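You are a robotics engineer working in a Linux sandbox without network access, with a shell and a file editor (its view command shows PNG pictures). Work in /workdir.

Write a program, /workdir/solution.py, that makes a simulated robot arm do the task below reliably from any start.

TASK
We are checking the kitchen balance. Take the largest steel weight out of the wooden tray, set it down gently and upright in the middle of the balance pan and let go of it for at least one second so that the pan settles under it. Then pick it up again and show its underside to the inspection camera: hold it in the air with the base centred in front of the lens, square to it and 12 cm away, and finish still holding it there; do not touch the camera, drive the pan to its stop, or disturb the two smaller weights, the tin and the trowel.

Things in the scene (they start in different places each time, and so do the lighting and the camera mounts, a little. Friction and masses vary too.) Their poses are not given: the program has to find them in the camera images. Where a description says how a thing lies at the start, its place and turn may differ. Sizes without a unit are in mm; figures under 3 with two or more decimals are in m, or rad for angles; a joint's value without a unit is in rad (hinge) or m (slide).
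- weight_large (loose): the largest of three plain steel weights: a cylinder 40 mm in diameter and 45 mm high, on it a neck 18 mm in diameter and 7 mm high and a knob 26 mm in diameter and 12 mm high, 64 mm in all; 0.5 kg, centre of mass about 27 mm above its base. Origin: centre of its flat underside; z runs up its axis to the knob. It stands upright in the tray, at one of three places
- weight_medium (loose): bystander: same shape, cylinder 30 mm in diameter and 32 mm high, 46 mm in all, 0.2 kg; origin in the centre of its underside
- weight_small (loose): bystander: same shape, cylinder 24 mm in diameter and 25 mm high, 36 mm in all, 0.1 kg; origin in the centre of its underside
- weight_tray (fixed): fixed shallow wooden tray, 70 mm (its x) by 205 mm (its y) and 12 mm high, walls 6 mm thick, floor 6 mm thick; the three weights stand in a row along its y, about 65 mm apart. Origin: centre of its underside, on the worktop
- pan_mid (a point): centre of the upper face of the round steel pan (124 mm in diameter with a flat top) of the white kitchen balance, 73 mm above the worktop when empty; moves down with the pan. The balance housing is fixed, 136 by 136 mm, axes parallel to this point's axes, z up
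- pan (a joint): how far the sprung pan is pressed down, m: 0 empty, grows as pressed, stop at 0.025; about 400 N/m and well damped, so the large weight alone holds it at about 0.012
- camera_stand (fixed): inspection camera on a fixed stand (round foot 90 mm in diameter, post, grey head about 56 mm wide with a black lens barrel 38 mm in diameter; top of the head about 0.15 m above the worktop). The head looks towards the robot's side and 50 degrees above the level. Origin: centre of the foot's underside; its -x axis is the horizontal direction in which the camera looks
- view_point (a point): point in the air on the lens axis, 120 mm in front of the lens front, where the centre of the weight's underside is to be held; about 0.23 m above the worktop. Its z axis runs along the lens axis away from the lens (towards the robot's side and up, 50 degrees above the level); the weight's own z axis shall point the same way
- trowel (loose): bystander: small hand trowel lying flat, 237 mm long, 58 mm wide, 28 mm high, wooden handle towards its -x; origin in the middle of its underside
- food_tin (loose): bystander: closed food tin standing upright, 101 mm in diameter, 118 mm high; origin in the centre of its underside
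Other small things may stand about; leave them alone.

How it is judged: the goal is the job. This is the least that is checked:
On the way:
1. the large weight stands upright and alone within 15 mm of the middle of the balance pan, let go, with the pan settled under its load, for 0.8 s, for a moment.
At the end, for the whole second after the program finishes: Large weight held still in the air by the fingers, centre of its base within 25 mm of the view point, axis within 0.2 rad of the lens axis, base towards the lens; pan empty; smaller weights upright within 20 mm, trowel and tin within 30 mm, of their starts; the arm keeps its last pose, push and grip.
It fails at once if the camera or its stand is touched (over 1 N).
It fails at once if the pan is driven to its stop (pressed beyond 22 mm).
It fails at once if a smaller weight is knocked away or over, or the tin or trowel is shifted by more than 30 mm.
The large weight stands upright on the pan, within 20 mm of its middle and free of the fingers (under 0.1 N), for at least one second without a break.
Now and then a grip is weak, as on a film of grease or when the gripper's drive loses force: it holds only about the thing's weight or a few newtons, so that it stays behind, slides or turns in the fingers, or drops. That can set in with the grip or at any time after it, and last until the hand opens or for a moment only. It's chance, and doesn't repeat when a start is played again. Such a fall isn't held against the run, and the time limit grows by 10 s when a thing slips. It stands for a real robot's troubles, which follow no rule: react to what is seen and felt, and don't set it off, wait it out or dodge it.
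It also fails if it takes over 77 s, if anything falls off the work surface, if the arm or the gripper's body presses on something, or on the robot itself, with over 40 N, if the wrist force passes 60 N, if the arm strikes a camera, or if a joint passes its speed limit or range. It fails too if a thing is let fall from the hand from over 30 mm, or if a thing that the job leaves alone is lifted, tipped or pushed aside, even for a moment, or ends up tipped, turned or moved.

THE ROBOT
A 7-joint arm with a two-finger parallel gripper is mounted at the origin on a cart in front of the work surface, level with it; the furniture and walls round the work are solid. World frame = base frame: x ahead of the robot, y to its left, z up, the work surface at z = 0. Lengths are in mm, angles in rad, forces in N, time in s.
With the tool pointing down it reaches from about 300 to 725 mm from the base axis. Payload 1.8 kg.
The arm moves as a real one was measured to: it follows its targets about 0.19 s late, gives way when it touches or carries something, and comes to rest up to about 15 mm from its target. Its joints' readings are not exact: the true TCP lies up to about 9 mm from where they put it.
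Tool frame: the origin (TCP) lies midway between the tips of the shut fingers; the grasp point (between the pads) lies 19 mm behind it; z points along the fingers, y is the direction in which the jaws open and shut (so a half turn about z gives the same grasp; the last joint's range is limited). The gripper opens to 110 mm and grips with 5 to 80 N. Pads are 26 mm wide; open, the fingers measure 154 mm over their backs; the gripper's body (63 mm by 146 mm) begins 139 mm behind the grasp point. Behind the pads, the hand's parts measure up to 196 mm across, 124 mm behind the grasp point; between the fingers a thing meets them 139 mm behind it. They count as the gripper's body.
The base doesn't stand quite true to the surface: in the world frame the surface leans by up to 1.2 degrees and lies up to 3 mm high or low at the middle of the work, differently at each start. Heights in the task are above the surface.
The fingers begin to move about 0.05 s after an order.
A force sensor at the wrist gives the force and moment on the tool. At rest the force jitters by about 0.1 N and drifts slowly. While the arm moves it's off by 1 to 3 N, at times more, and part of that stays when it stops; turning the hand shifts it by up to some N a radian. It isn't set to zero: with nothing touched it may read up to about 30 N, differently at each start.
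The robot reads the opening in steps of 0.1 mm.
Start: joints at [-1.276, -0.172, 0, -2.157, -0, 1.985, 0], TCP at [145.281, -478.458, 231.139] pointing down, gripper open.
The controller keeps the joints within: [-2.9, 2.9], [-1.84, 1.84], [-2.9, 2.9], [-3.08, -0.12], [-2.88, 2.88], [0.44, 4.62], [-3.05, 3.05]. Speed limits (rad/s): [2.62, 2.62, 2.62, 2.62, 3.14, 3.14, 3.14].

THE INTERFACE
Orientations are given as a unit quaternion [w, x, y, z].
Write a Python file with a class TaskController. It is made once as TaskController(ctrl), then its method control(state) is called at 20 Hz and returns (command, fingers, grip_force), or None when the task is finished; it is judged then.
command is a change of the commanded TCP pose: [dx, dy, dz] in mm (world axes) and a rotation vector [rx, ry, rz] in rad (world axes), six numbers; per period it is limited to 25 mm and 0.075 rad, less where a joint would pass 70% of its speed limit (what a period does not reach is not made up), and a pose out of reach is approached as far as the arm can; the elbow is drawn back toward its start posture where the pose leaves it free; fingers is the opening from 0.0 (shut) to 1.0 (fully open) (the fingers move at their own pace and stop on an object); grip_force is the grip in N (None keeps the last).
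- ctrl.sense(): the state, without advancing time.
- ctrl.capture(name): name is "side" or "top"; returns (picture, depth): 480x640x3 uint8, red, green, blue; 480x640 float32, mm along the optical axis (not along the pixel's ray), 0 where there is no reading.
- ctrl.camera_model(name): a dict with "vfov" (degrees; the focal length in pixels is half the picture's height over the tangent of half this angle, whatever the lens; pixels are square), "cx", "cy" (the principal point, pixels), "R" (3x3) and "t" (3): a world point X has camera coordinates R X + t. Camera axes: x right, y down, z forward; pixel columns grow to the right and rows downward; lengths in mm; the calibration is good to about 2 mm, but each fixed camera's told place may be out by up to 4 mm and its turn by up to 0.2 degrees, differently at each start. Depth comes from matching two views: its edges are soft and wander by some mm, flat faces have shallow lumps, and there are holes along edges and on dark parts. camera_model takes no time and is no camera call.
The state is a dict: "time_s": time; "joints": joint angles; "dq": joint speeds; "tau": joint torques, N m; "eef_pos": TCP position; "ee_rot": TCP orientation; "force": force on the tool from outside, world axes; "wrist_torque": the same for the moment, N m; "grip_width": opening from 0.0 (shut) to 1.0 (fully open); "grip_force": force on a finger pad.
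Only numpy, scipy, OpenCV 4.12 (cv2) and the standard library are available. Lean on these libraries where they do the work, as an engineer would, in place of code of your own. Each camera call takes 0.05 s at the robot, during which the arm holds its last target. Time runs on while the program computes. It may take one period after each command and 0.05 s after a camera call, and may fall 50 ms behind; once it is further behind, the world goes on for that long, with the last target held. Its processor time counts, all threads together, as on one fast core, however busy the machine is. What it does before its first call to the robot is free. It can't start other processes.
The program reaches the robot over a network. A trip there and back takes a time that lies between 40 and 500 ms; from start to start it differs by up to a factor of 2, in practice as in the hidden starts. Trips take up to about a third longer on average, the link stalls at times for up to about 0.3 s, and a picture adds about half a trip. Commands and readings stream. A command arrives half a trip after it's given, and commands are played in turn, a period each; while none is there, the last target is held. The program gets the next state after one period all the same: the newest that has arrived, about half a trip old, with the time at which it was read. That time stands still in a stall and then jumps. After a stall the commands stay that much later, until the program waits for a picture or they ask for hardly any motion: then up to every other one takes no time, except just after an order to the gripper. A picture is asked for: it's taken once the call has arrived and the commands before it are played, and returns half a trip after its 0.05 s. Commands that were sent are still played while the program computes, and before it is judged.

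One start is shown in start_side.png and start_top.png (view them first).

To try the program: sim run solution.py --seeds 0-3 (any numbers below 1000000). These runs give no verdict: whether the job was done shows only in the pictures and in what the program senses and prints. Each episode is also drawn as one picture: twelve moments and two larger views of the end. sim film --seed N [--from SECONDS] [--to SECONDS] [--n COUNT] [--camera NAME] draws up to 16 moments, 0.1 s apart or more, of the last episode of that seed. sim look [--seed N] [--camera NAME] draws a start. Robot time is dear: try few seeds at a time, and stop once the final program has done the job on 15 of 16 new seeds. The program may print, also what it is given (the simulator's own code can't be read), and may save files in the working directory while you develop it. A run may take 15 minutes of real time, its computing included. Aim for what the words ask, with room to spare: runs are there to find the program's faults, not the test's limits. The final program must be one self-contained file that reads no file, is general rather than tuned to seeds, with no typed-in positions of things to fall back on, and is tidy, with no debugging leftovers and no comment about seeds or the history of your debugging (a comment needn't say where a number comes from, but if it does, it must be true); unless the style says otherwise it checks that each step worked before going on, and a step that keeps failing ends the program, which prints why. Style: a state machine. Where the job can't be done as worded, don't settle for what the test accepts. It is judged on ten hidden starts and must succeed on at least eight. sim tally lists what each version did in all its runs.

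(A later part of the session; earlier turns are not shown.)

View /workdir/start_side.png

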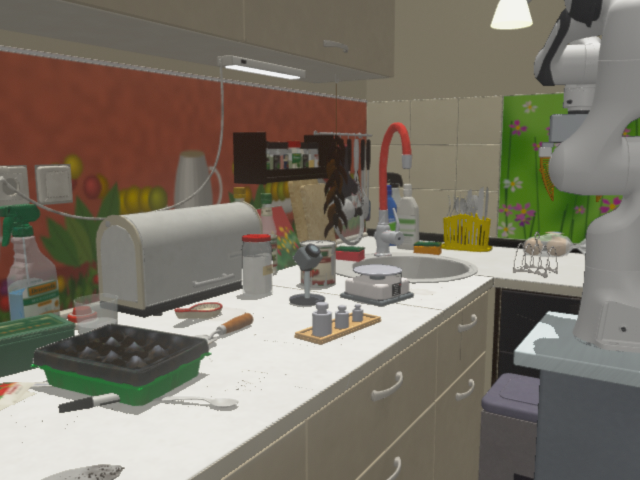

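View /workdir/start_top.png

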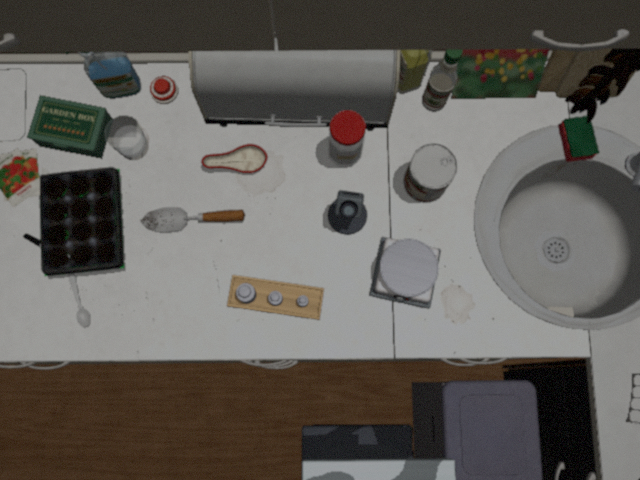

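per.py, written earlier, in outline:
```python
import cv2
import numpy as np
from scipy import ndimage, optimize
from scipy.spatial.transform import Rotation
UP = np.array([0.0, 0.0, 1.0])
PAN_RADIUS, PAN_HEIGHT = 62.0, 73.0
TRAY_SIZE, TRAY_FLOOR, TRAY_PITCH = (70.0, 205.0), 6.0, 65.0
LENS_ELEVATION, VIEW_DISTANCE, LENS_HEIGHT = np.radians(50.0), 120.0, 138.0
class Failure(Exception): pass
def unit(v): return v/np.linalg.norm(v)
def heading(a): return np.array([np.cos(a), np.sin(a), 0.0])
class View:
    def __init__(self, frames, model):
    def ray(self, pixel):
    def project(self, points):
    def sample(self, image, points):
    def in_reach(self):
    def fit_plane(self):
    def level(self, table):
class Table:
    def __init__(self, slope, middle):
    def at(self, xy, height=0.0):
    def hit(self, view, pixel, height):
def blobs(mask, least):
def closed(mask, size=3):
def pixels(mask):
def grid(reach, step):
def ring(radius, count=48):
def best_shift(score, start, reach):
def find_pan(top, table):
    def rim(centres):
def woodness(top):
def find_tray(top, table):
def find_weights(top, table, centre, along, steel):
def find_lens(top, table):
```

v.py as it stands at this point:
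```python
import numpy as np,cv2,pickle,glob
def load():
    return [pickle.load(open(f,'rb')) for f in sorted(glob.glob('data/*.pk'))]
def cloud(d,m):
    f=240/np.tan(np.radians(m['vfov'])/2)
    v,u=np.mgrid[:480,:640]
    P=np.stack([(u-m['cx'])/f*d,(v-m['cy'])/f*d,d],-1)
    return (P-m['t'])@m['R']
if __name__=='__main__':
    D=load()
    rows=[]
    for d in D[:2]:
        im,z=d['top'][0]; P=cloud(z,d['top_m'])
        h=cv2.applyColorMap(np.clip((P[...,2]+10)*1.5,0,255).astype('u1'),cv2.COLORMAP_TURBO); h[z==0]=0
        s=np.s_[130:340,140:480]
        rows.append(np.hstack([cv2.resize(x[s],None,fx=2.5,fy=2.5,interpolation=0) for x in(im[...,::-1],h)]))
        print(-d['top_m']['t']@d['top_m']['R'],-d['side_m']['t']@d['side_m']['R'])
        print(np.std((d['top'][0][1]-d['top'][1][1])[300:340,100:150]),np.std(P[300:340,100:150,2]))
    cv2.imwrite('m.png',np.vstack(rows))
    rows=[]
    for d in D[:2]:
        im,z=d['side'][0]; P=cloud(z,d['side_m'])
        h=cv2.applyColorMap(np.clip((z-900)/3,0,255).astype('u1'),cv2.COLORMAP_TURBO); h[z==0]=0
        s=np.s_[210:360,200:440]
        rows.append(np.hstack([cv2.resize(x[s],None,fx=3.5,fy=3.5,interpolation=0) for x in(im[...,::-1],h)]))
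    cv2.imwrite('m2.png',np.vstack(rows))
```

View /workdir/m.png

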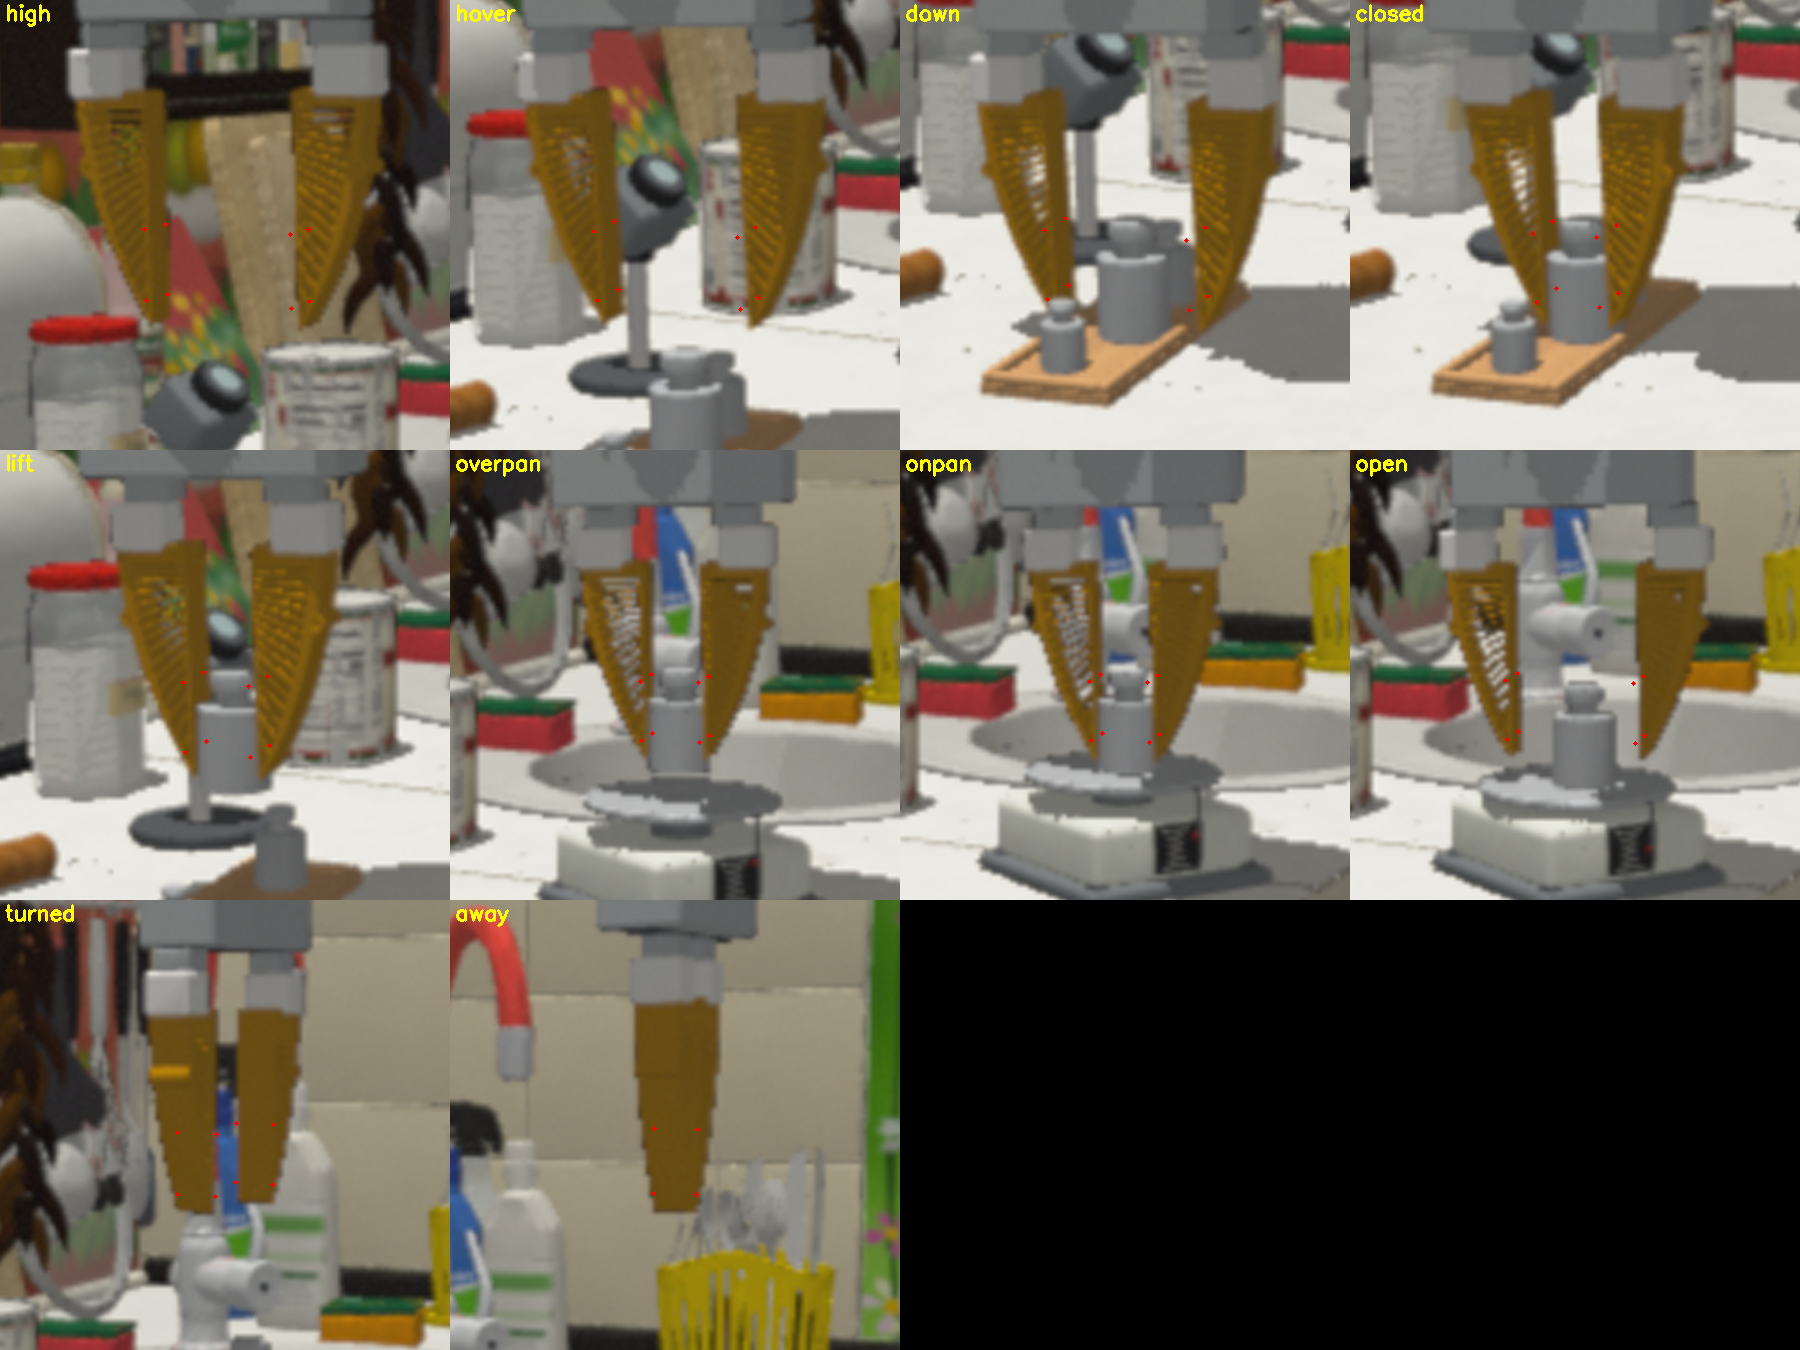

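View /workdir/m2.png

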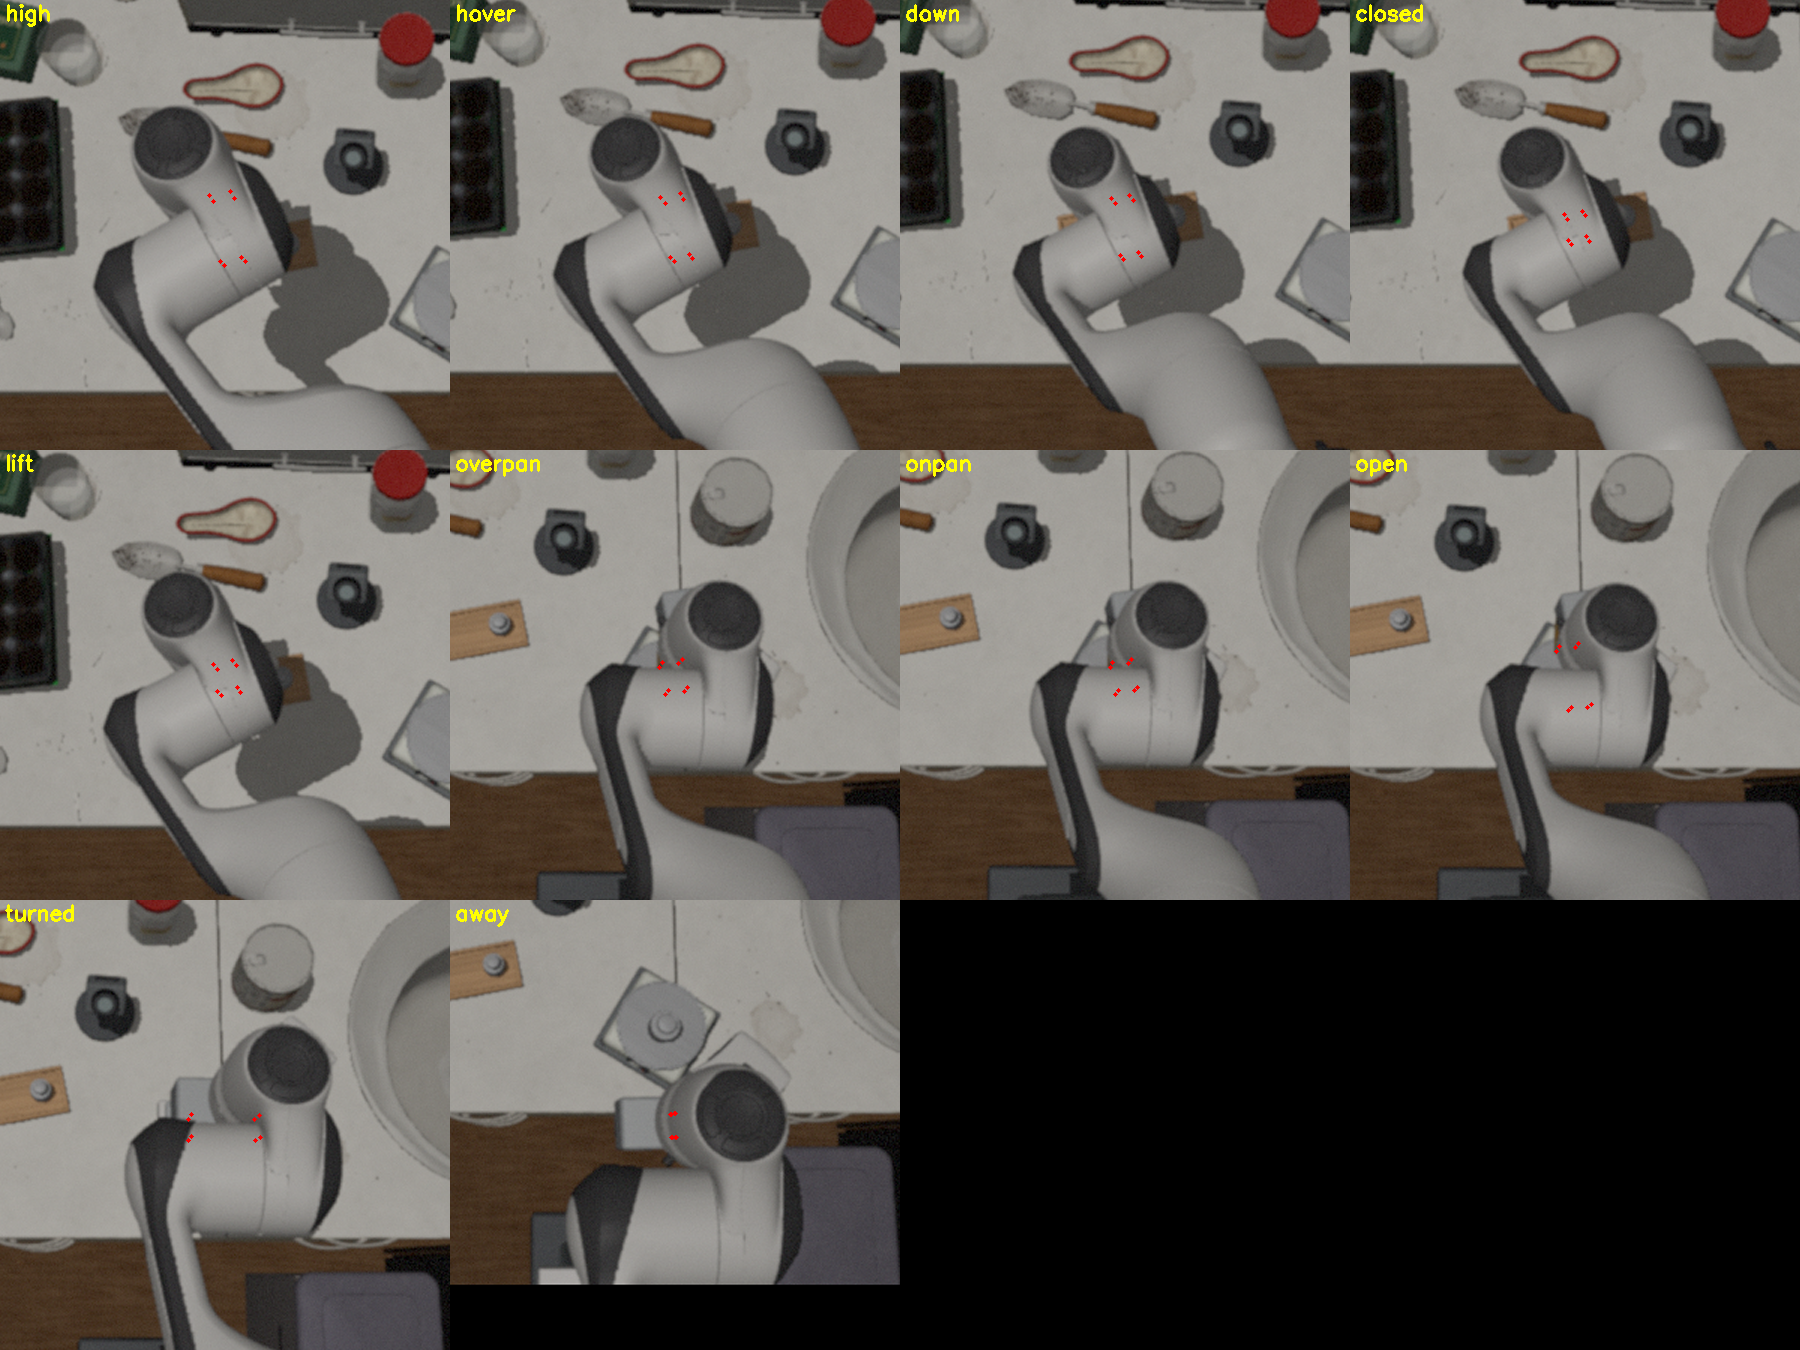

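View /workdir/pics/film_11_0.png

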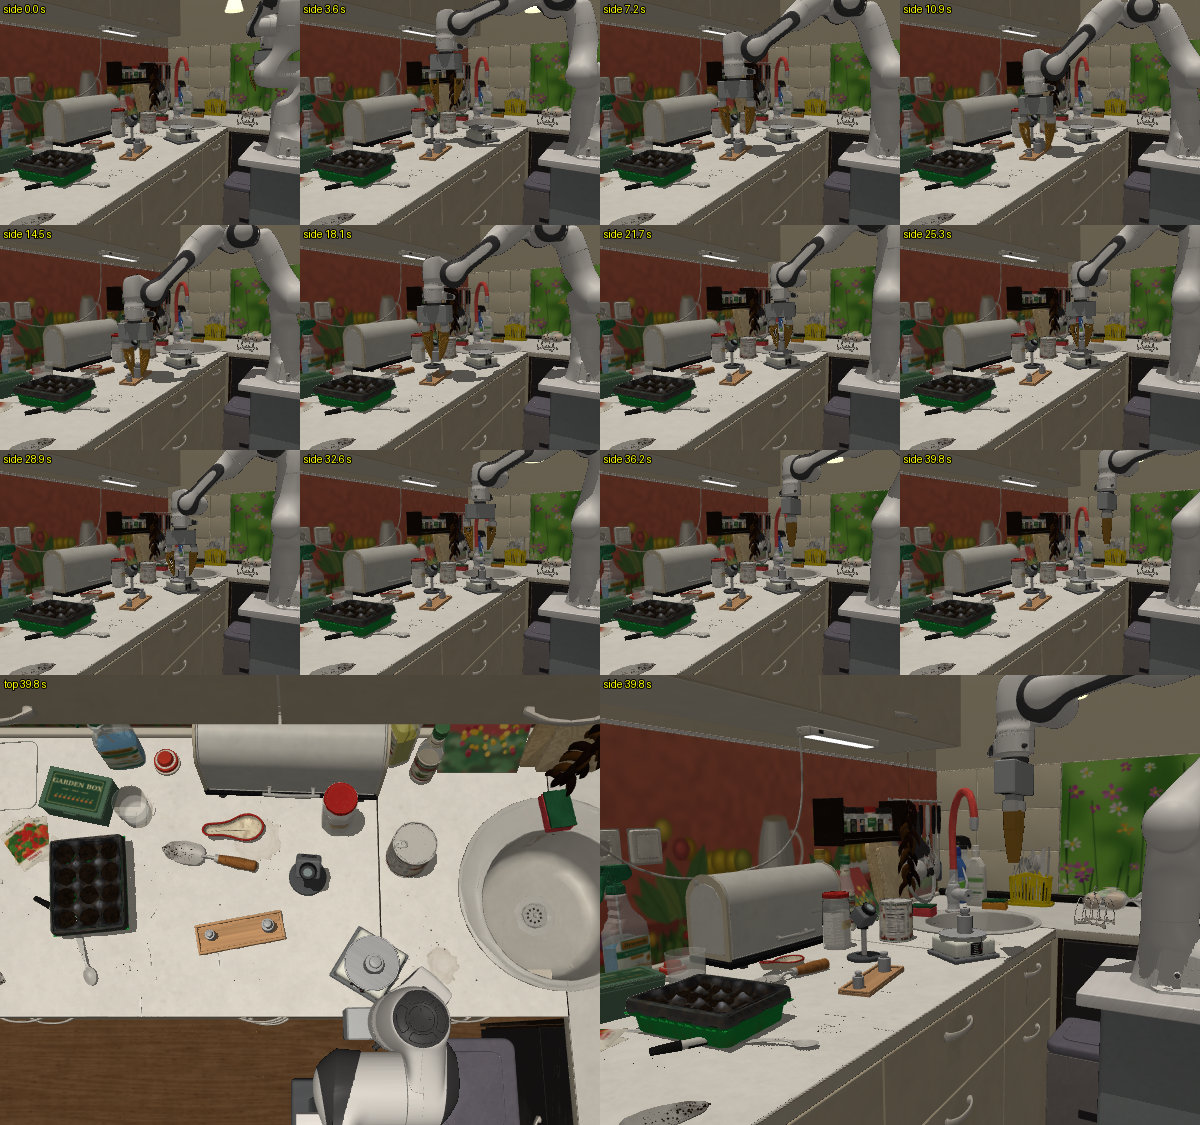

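```bash
cd /workdir; cat > t3.py <<'E'
from per import *
import pickle
log,pics,info=pickle.load(open('logs/ex.pk','rb'))
O=[]
for tag,st,d in [pics[i] for i in (2,5,6,8,9)]:
    vw=View([d['side'][0]],d['side'][1]);X=st['eef_pos']
    u,v=vw.project(X+[0,0,45]);r=45;s=360/(2*r)
    M=np.array([[s,0,180-s*u],[0,s,180-s*v]])
    z0=(vw.R@X+vw.t)[2]
    h=cv2.applyColorMap(np.clip((vw.depth-z0)*1.0+100,0,255).astype('u1'),cv2.COLORMAP_TURBO);h[~vw.valid]=0
    R,G,B=vw.rgb.transpose(2,0,1)
    o=np.dstack([np.clip(255*(R-B)/(R+B+10),0,255)]*3).astype('u1')
    hsv=cv2.cvtColor(vw.rgb.astype('u1'),cv2.COLOR_RGB2HSV)
    m=(hsv[...,0]>=16)&(hsv[...,0]<=24)&(hsv[...,1]>170)
    print(np.percentile(hsv[int(v)-20:int(v)+10,int(u)-40:int(u)+40][m[int(v)-20:int(v)+10,int(u)-40:int(u)+40]],[5,50,95],axis=0))
    O.append(np.vstack([cv2.warpAffine(a,M,(360,360),flags=0) for a in (vw.rgb[...,::-1].astype('u1'),h,o,np.dstack([m*255]*3).astype('u1'))]))
cv2.imwrite('m.png',np.hstack(O))
E
python3 t3.py
```

View /workdir/m.png

```text
[[ 19.   188.05  98.  ]
 [ 20.   210.   106.  ]
 [ 21.   225.   126.  ]]
[[ 19. 185.  98.]
 [ 20. 211. 111.]
 [ 21. 226. 131.]]
[[ 19.  179.   99. ]
 [ 20.  208.  103. ]
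 [ 20.4 228.  145.8]]
[[ 19.   180.75  95.  ]
 [ 20.   207.   102.  ]
 [ 20.   238.   153.  ]]
[[ 19.   196.    98.  ]
 [ 20.   208.   104.  ]
 [ 21.   220.   116.35]]
```

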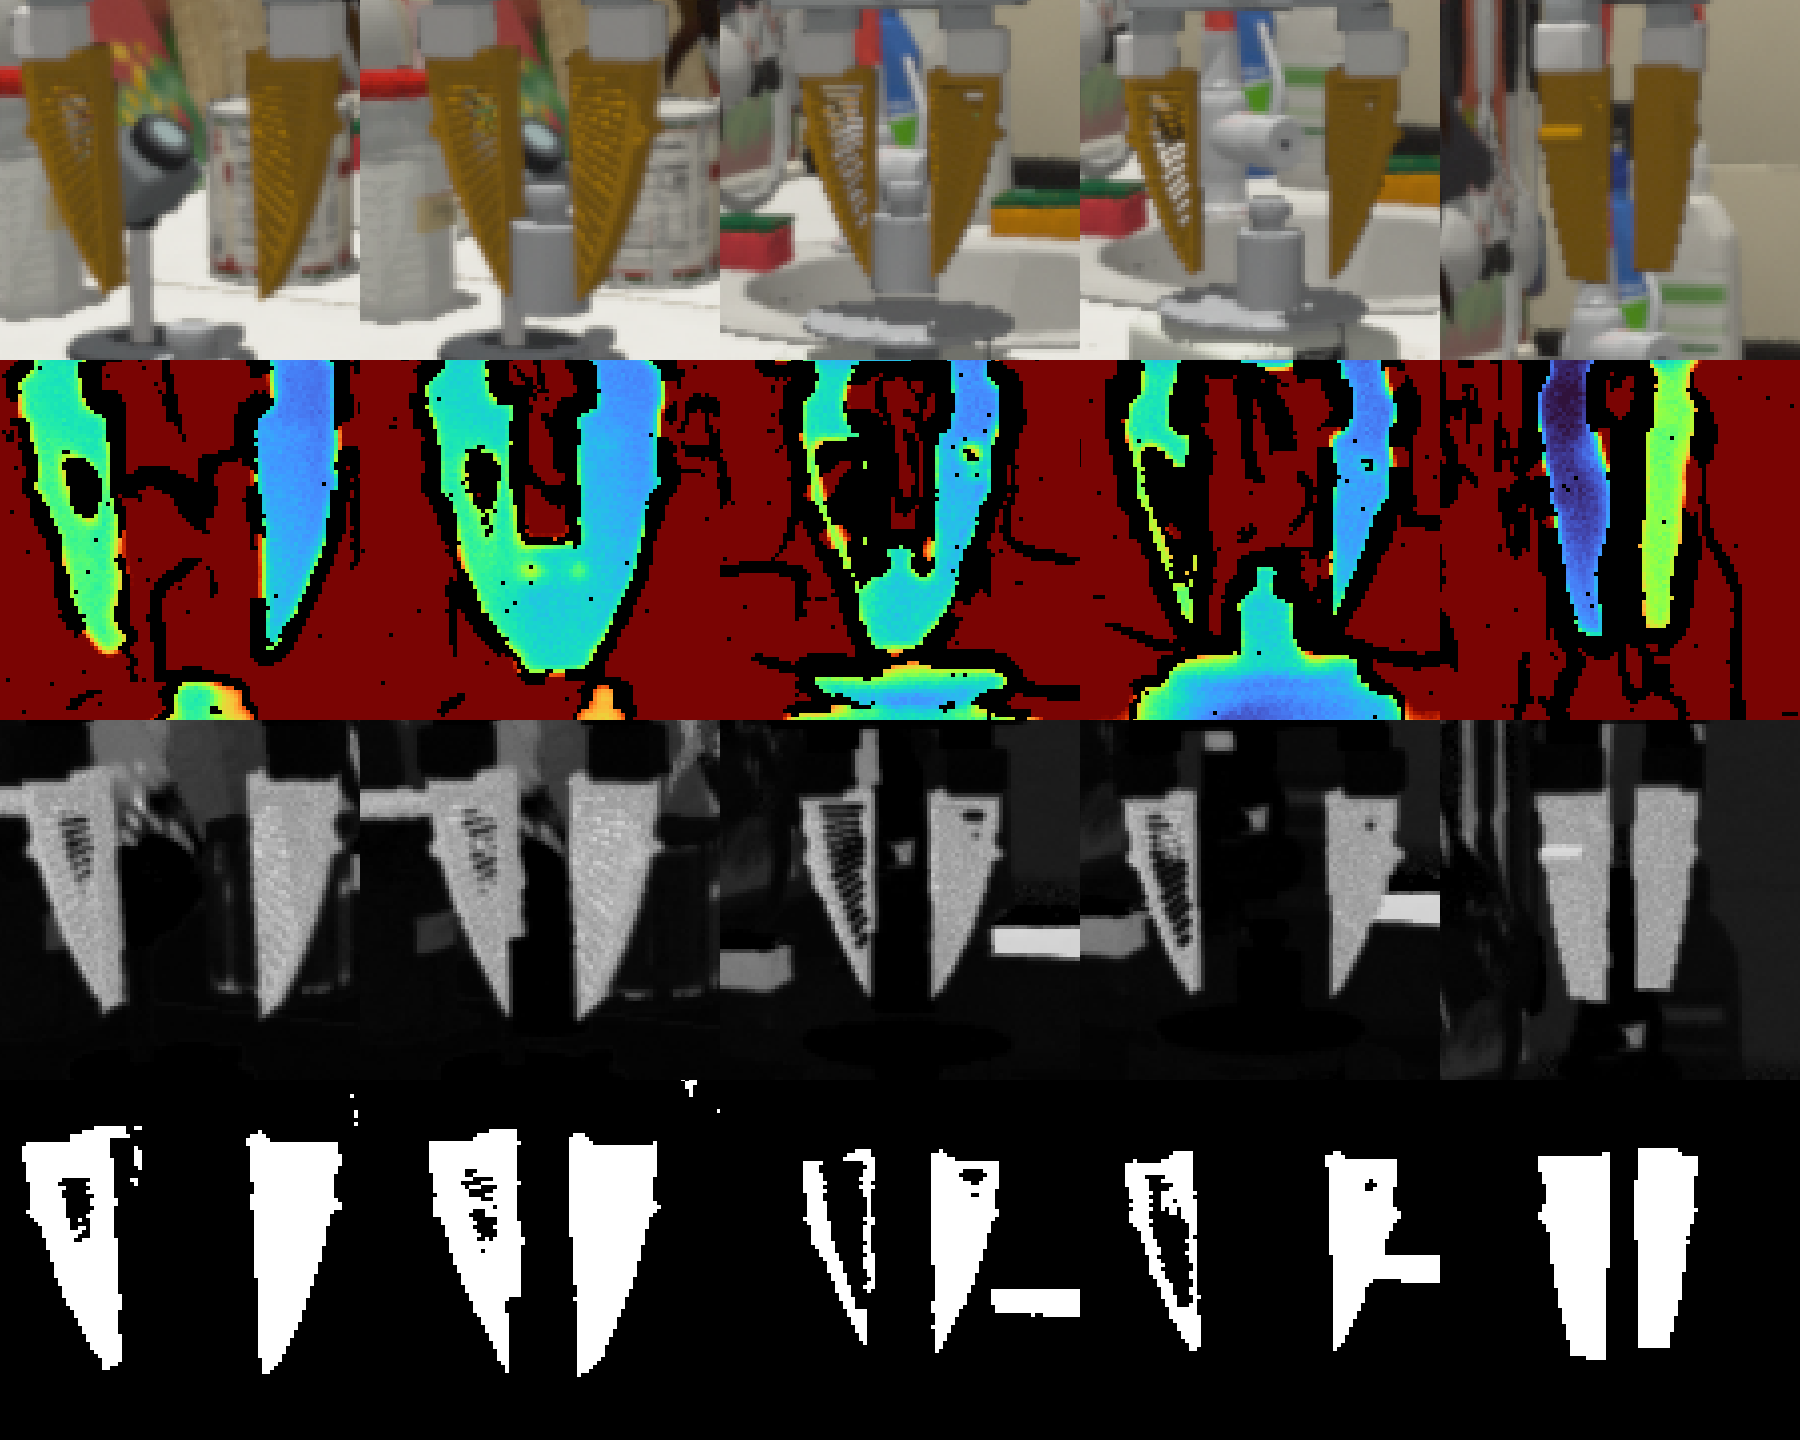

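```bash
cd /workdir; cat > t4.py <<'E'
from per import *
import pickle,io,contextlib
from v import load
log,pics,info=pickle.load(open('logs/ex.pk','rb'))
def outline(px,step=1.0):
    h=px[cv2.convexHull(px.astype('f4'),returnPoints=False)[:,0]]
    h=np.r_[h,h[:1]];d=np.diff(h,axis=0);L=np.linalg.norm(d,axis=1);s=np.r_[0,np.cumsum(L)]
    t=np.linspace(0,s[-1],80,endpoint=False);k=np.searchsorted(s,t,'right')-1
    p=h[k]+d[k]*((t-s[k])/L[k])[:,None];n=np.c_[d[k,1],-d[k,0]]/L[k,None]
    if ((p-p.mean(0))*n).sum()<0:n=-n
    return p,n
def S(im,p): return ndimage.map_coordinates(im,[p[...,1],p[...,0]],order=1)
V=[]
for tag,st,d in pics[1:]:
    if tag in('down','closed'):continue
    vw=View([d['side'][0]],d['side'][1]);R,G,B=vw.rgb.transpose(2,0,1)
    o=np.clip((R-B)/(R+B+10)/.6,0,1)*(G>.55*R)*(G<.85*R)
    V.append((vw,st,o))
def model(par,w):
    g,hw0,hw1,hw2,t0,t1,t2,t3,L=par
    sec=[(0,hw0,t0),(-35,hw0+(hw1-hw0)*35/75,t1),(-75,hw1,t2),(-L,hw2,t3)]
    return [np.array([[a*hw,s*(w/2+g+b*t),z] for z,hw,t in sec for a in(-1,1) for b in(0,1)]) for s in(-1,1)]
def sc(par,v,sh):
    vw,st,o=v;R=Rotation.from_quat(np.roll(st['ee_rot'],-1))
    P,N=map(np.concatenate,zip(*[outline(vw.project(st['eef_pos']+R.apply(m))) for m in model(par,st['grip_width']*110)]))
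    return (S(o,sh[:,None]+P-.7*N)-S(o,sh[:,None]+P+.7*N)).mean(1)
par=np.array([0,10,15,17,2,18,32,34,118.])
for it in range(3):
    sh=[best_shift(lambda s:sc(par,v,s),np.zeros(2),8.) for v in V]
    r=optimize.minimize(lambda p:-sum(sc(p[:9],v,(s+[0,p[9]])[None])[0] for v,s in zip(V,sh)),np.r_[par,0],method='Powell',options=dict(maxiter=4,xtol=.05))
    par=r.x[:9];print(r.x.round(1),r.fun/len(V))
for v,s in zip(V,sh): print((s*(v[0].R@v[1]['eef_pos']+v[0].t)[2]/v[0].focal).round(1),sc(par,v,s[None]).round(2))
# lens height, head
Hd=[]
for d in load():
  with contextlib.redirect_stdout(io.StringIO()):
    top=View(d['top'],d['top_m']);side=View(d['side'],d['side_m'])
    pl,mid=top.fit_plane();ps,_=side.fit_plane()
    tb=Table((pl[:2]+ps[:2])/2,mid);top.level(tb)
    pan=find_pan(top,tb);L=find_lens(top,tb)
  g=top.rgb.mean(2);g/=np.median(g[top.in_reach()&(abs(top.height)<4)]);Hd.append((top,g,L))
def head(par,h,a):
    top,g,L=h;back,z,hw,z2=par
    f=heading(a);s=np.cross(UP,f)
    rear=L+f*back+UP*(z-138)+np.outer(np.linspace(-20,20,16),s)
    t=np.linspace(.15,.8,8)[:,None]
    line=L+f*(back-30*t)+UP*(z-138+z2*t)
    P=np.r_[rear,line+hw*s,line-hw*s];N=np.r_[[f]*16,[s]*8,[-s]*8]
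    return (top.sample(g,P+2*N)-top.sample(g,P-2*N)).mean()
par=np.array([55,110,28,30.]);A=np.arange(-1.2,1.2,.01)
for it in range(3):
    ang=[A[np.argmax([head(par,h,a) for a in A])] for h in Hd]
    r=optimize.minimize(lambda p:-sum(head(p[:4],h,a+e) for h,a,e in zip(Hd,ang,p[4:])),np.r_[par,np.zeros(10)],method='Nelder-Mead',options=dict(maxiter=1500,initial_simplex=np.r_[par,np.zeros(10)]+np.r_[np.zeros((1,14)),np.diag([2,8,1,8]+[.02]*10)]));par=r.x[:4];print(par.round(1),r.fun,np.round(ang,2))
for h,a in zip(Hd,ang):
    s=np.array([head(par,h,b) for b in A]);print(round(a,2),s.max().round(2),s[abs(A-a)>.25].max().round(2),np.arctan2(h[2][1],h[2][0]).round(2))
E
python3 t4.py
```

```text
[  0.9  11.4  13.   13.2   0.   17.5  31.8  38.  117.4  -0.2] -0.5430251
[  1.   11.4  12.9  12.8   0.   18.   32.1  37.9 116.5  -0.4] -0.5625915
[  1.   11.5  12.9  12.8   0.   18.1  32.1  37.9 116.4  -0. ] -0.56268483
[ 2.1 12.1] [0.46]
[ 3.2 12.3] [0.62]
[ 3.2 12.3] [0.57]
[ 1.9 10.7] [0.62]
[ 1.9 11.4] [0.57]
[ 1.9 11.4] [0.61]
[-0.   9.4] [0.66]
[-0.   8.8] [0.39]
[ 48.9 108.2  27.1  47.4] -4.034993648529053 [ 0.15 -0.08  0.05  0.3   1.01  0.28 -0.24  0.    0.04  0.3 ]
[ 48.9 108.3  27.1  52.1] -4.332658290863037 [ 0.16 -0.09  0.06  0.29  0.02  0.28 -0.24  0.02  0.03  0.3 ]
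[ 48.8 108.5  27.1  52.2] -4.332757949829102 [ 0.16 -0.09  0.06  0.3   0.03  0.28 -0.24  0.02  0.03  0.3 ]
0.16 0.44 0.16 0.31
-0.09 0.46 0.19 0.19
0.06 0.44 0.16 0.16
0.3 0.46 0.17 0.34
0.03 0.43 0.17 0.09
0.28 0.44 0.18 0.27
-0.24 0.43 0.17 0.17
0.02 0.34 0.14 0.19
0.03 0.47 0.18 0.19
0.3 0.41 0.16 0.32
```

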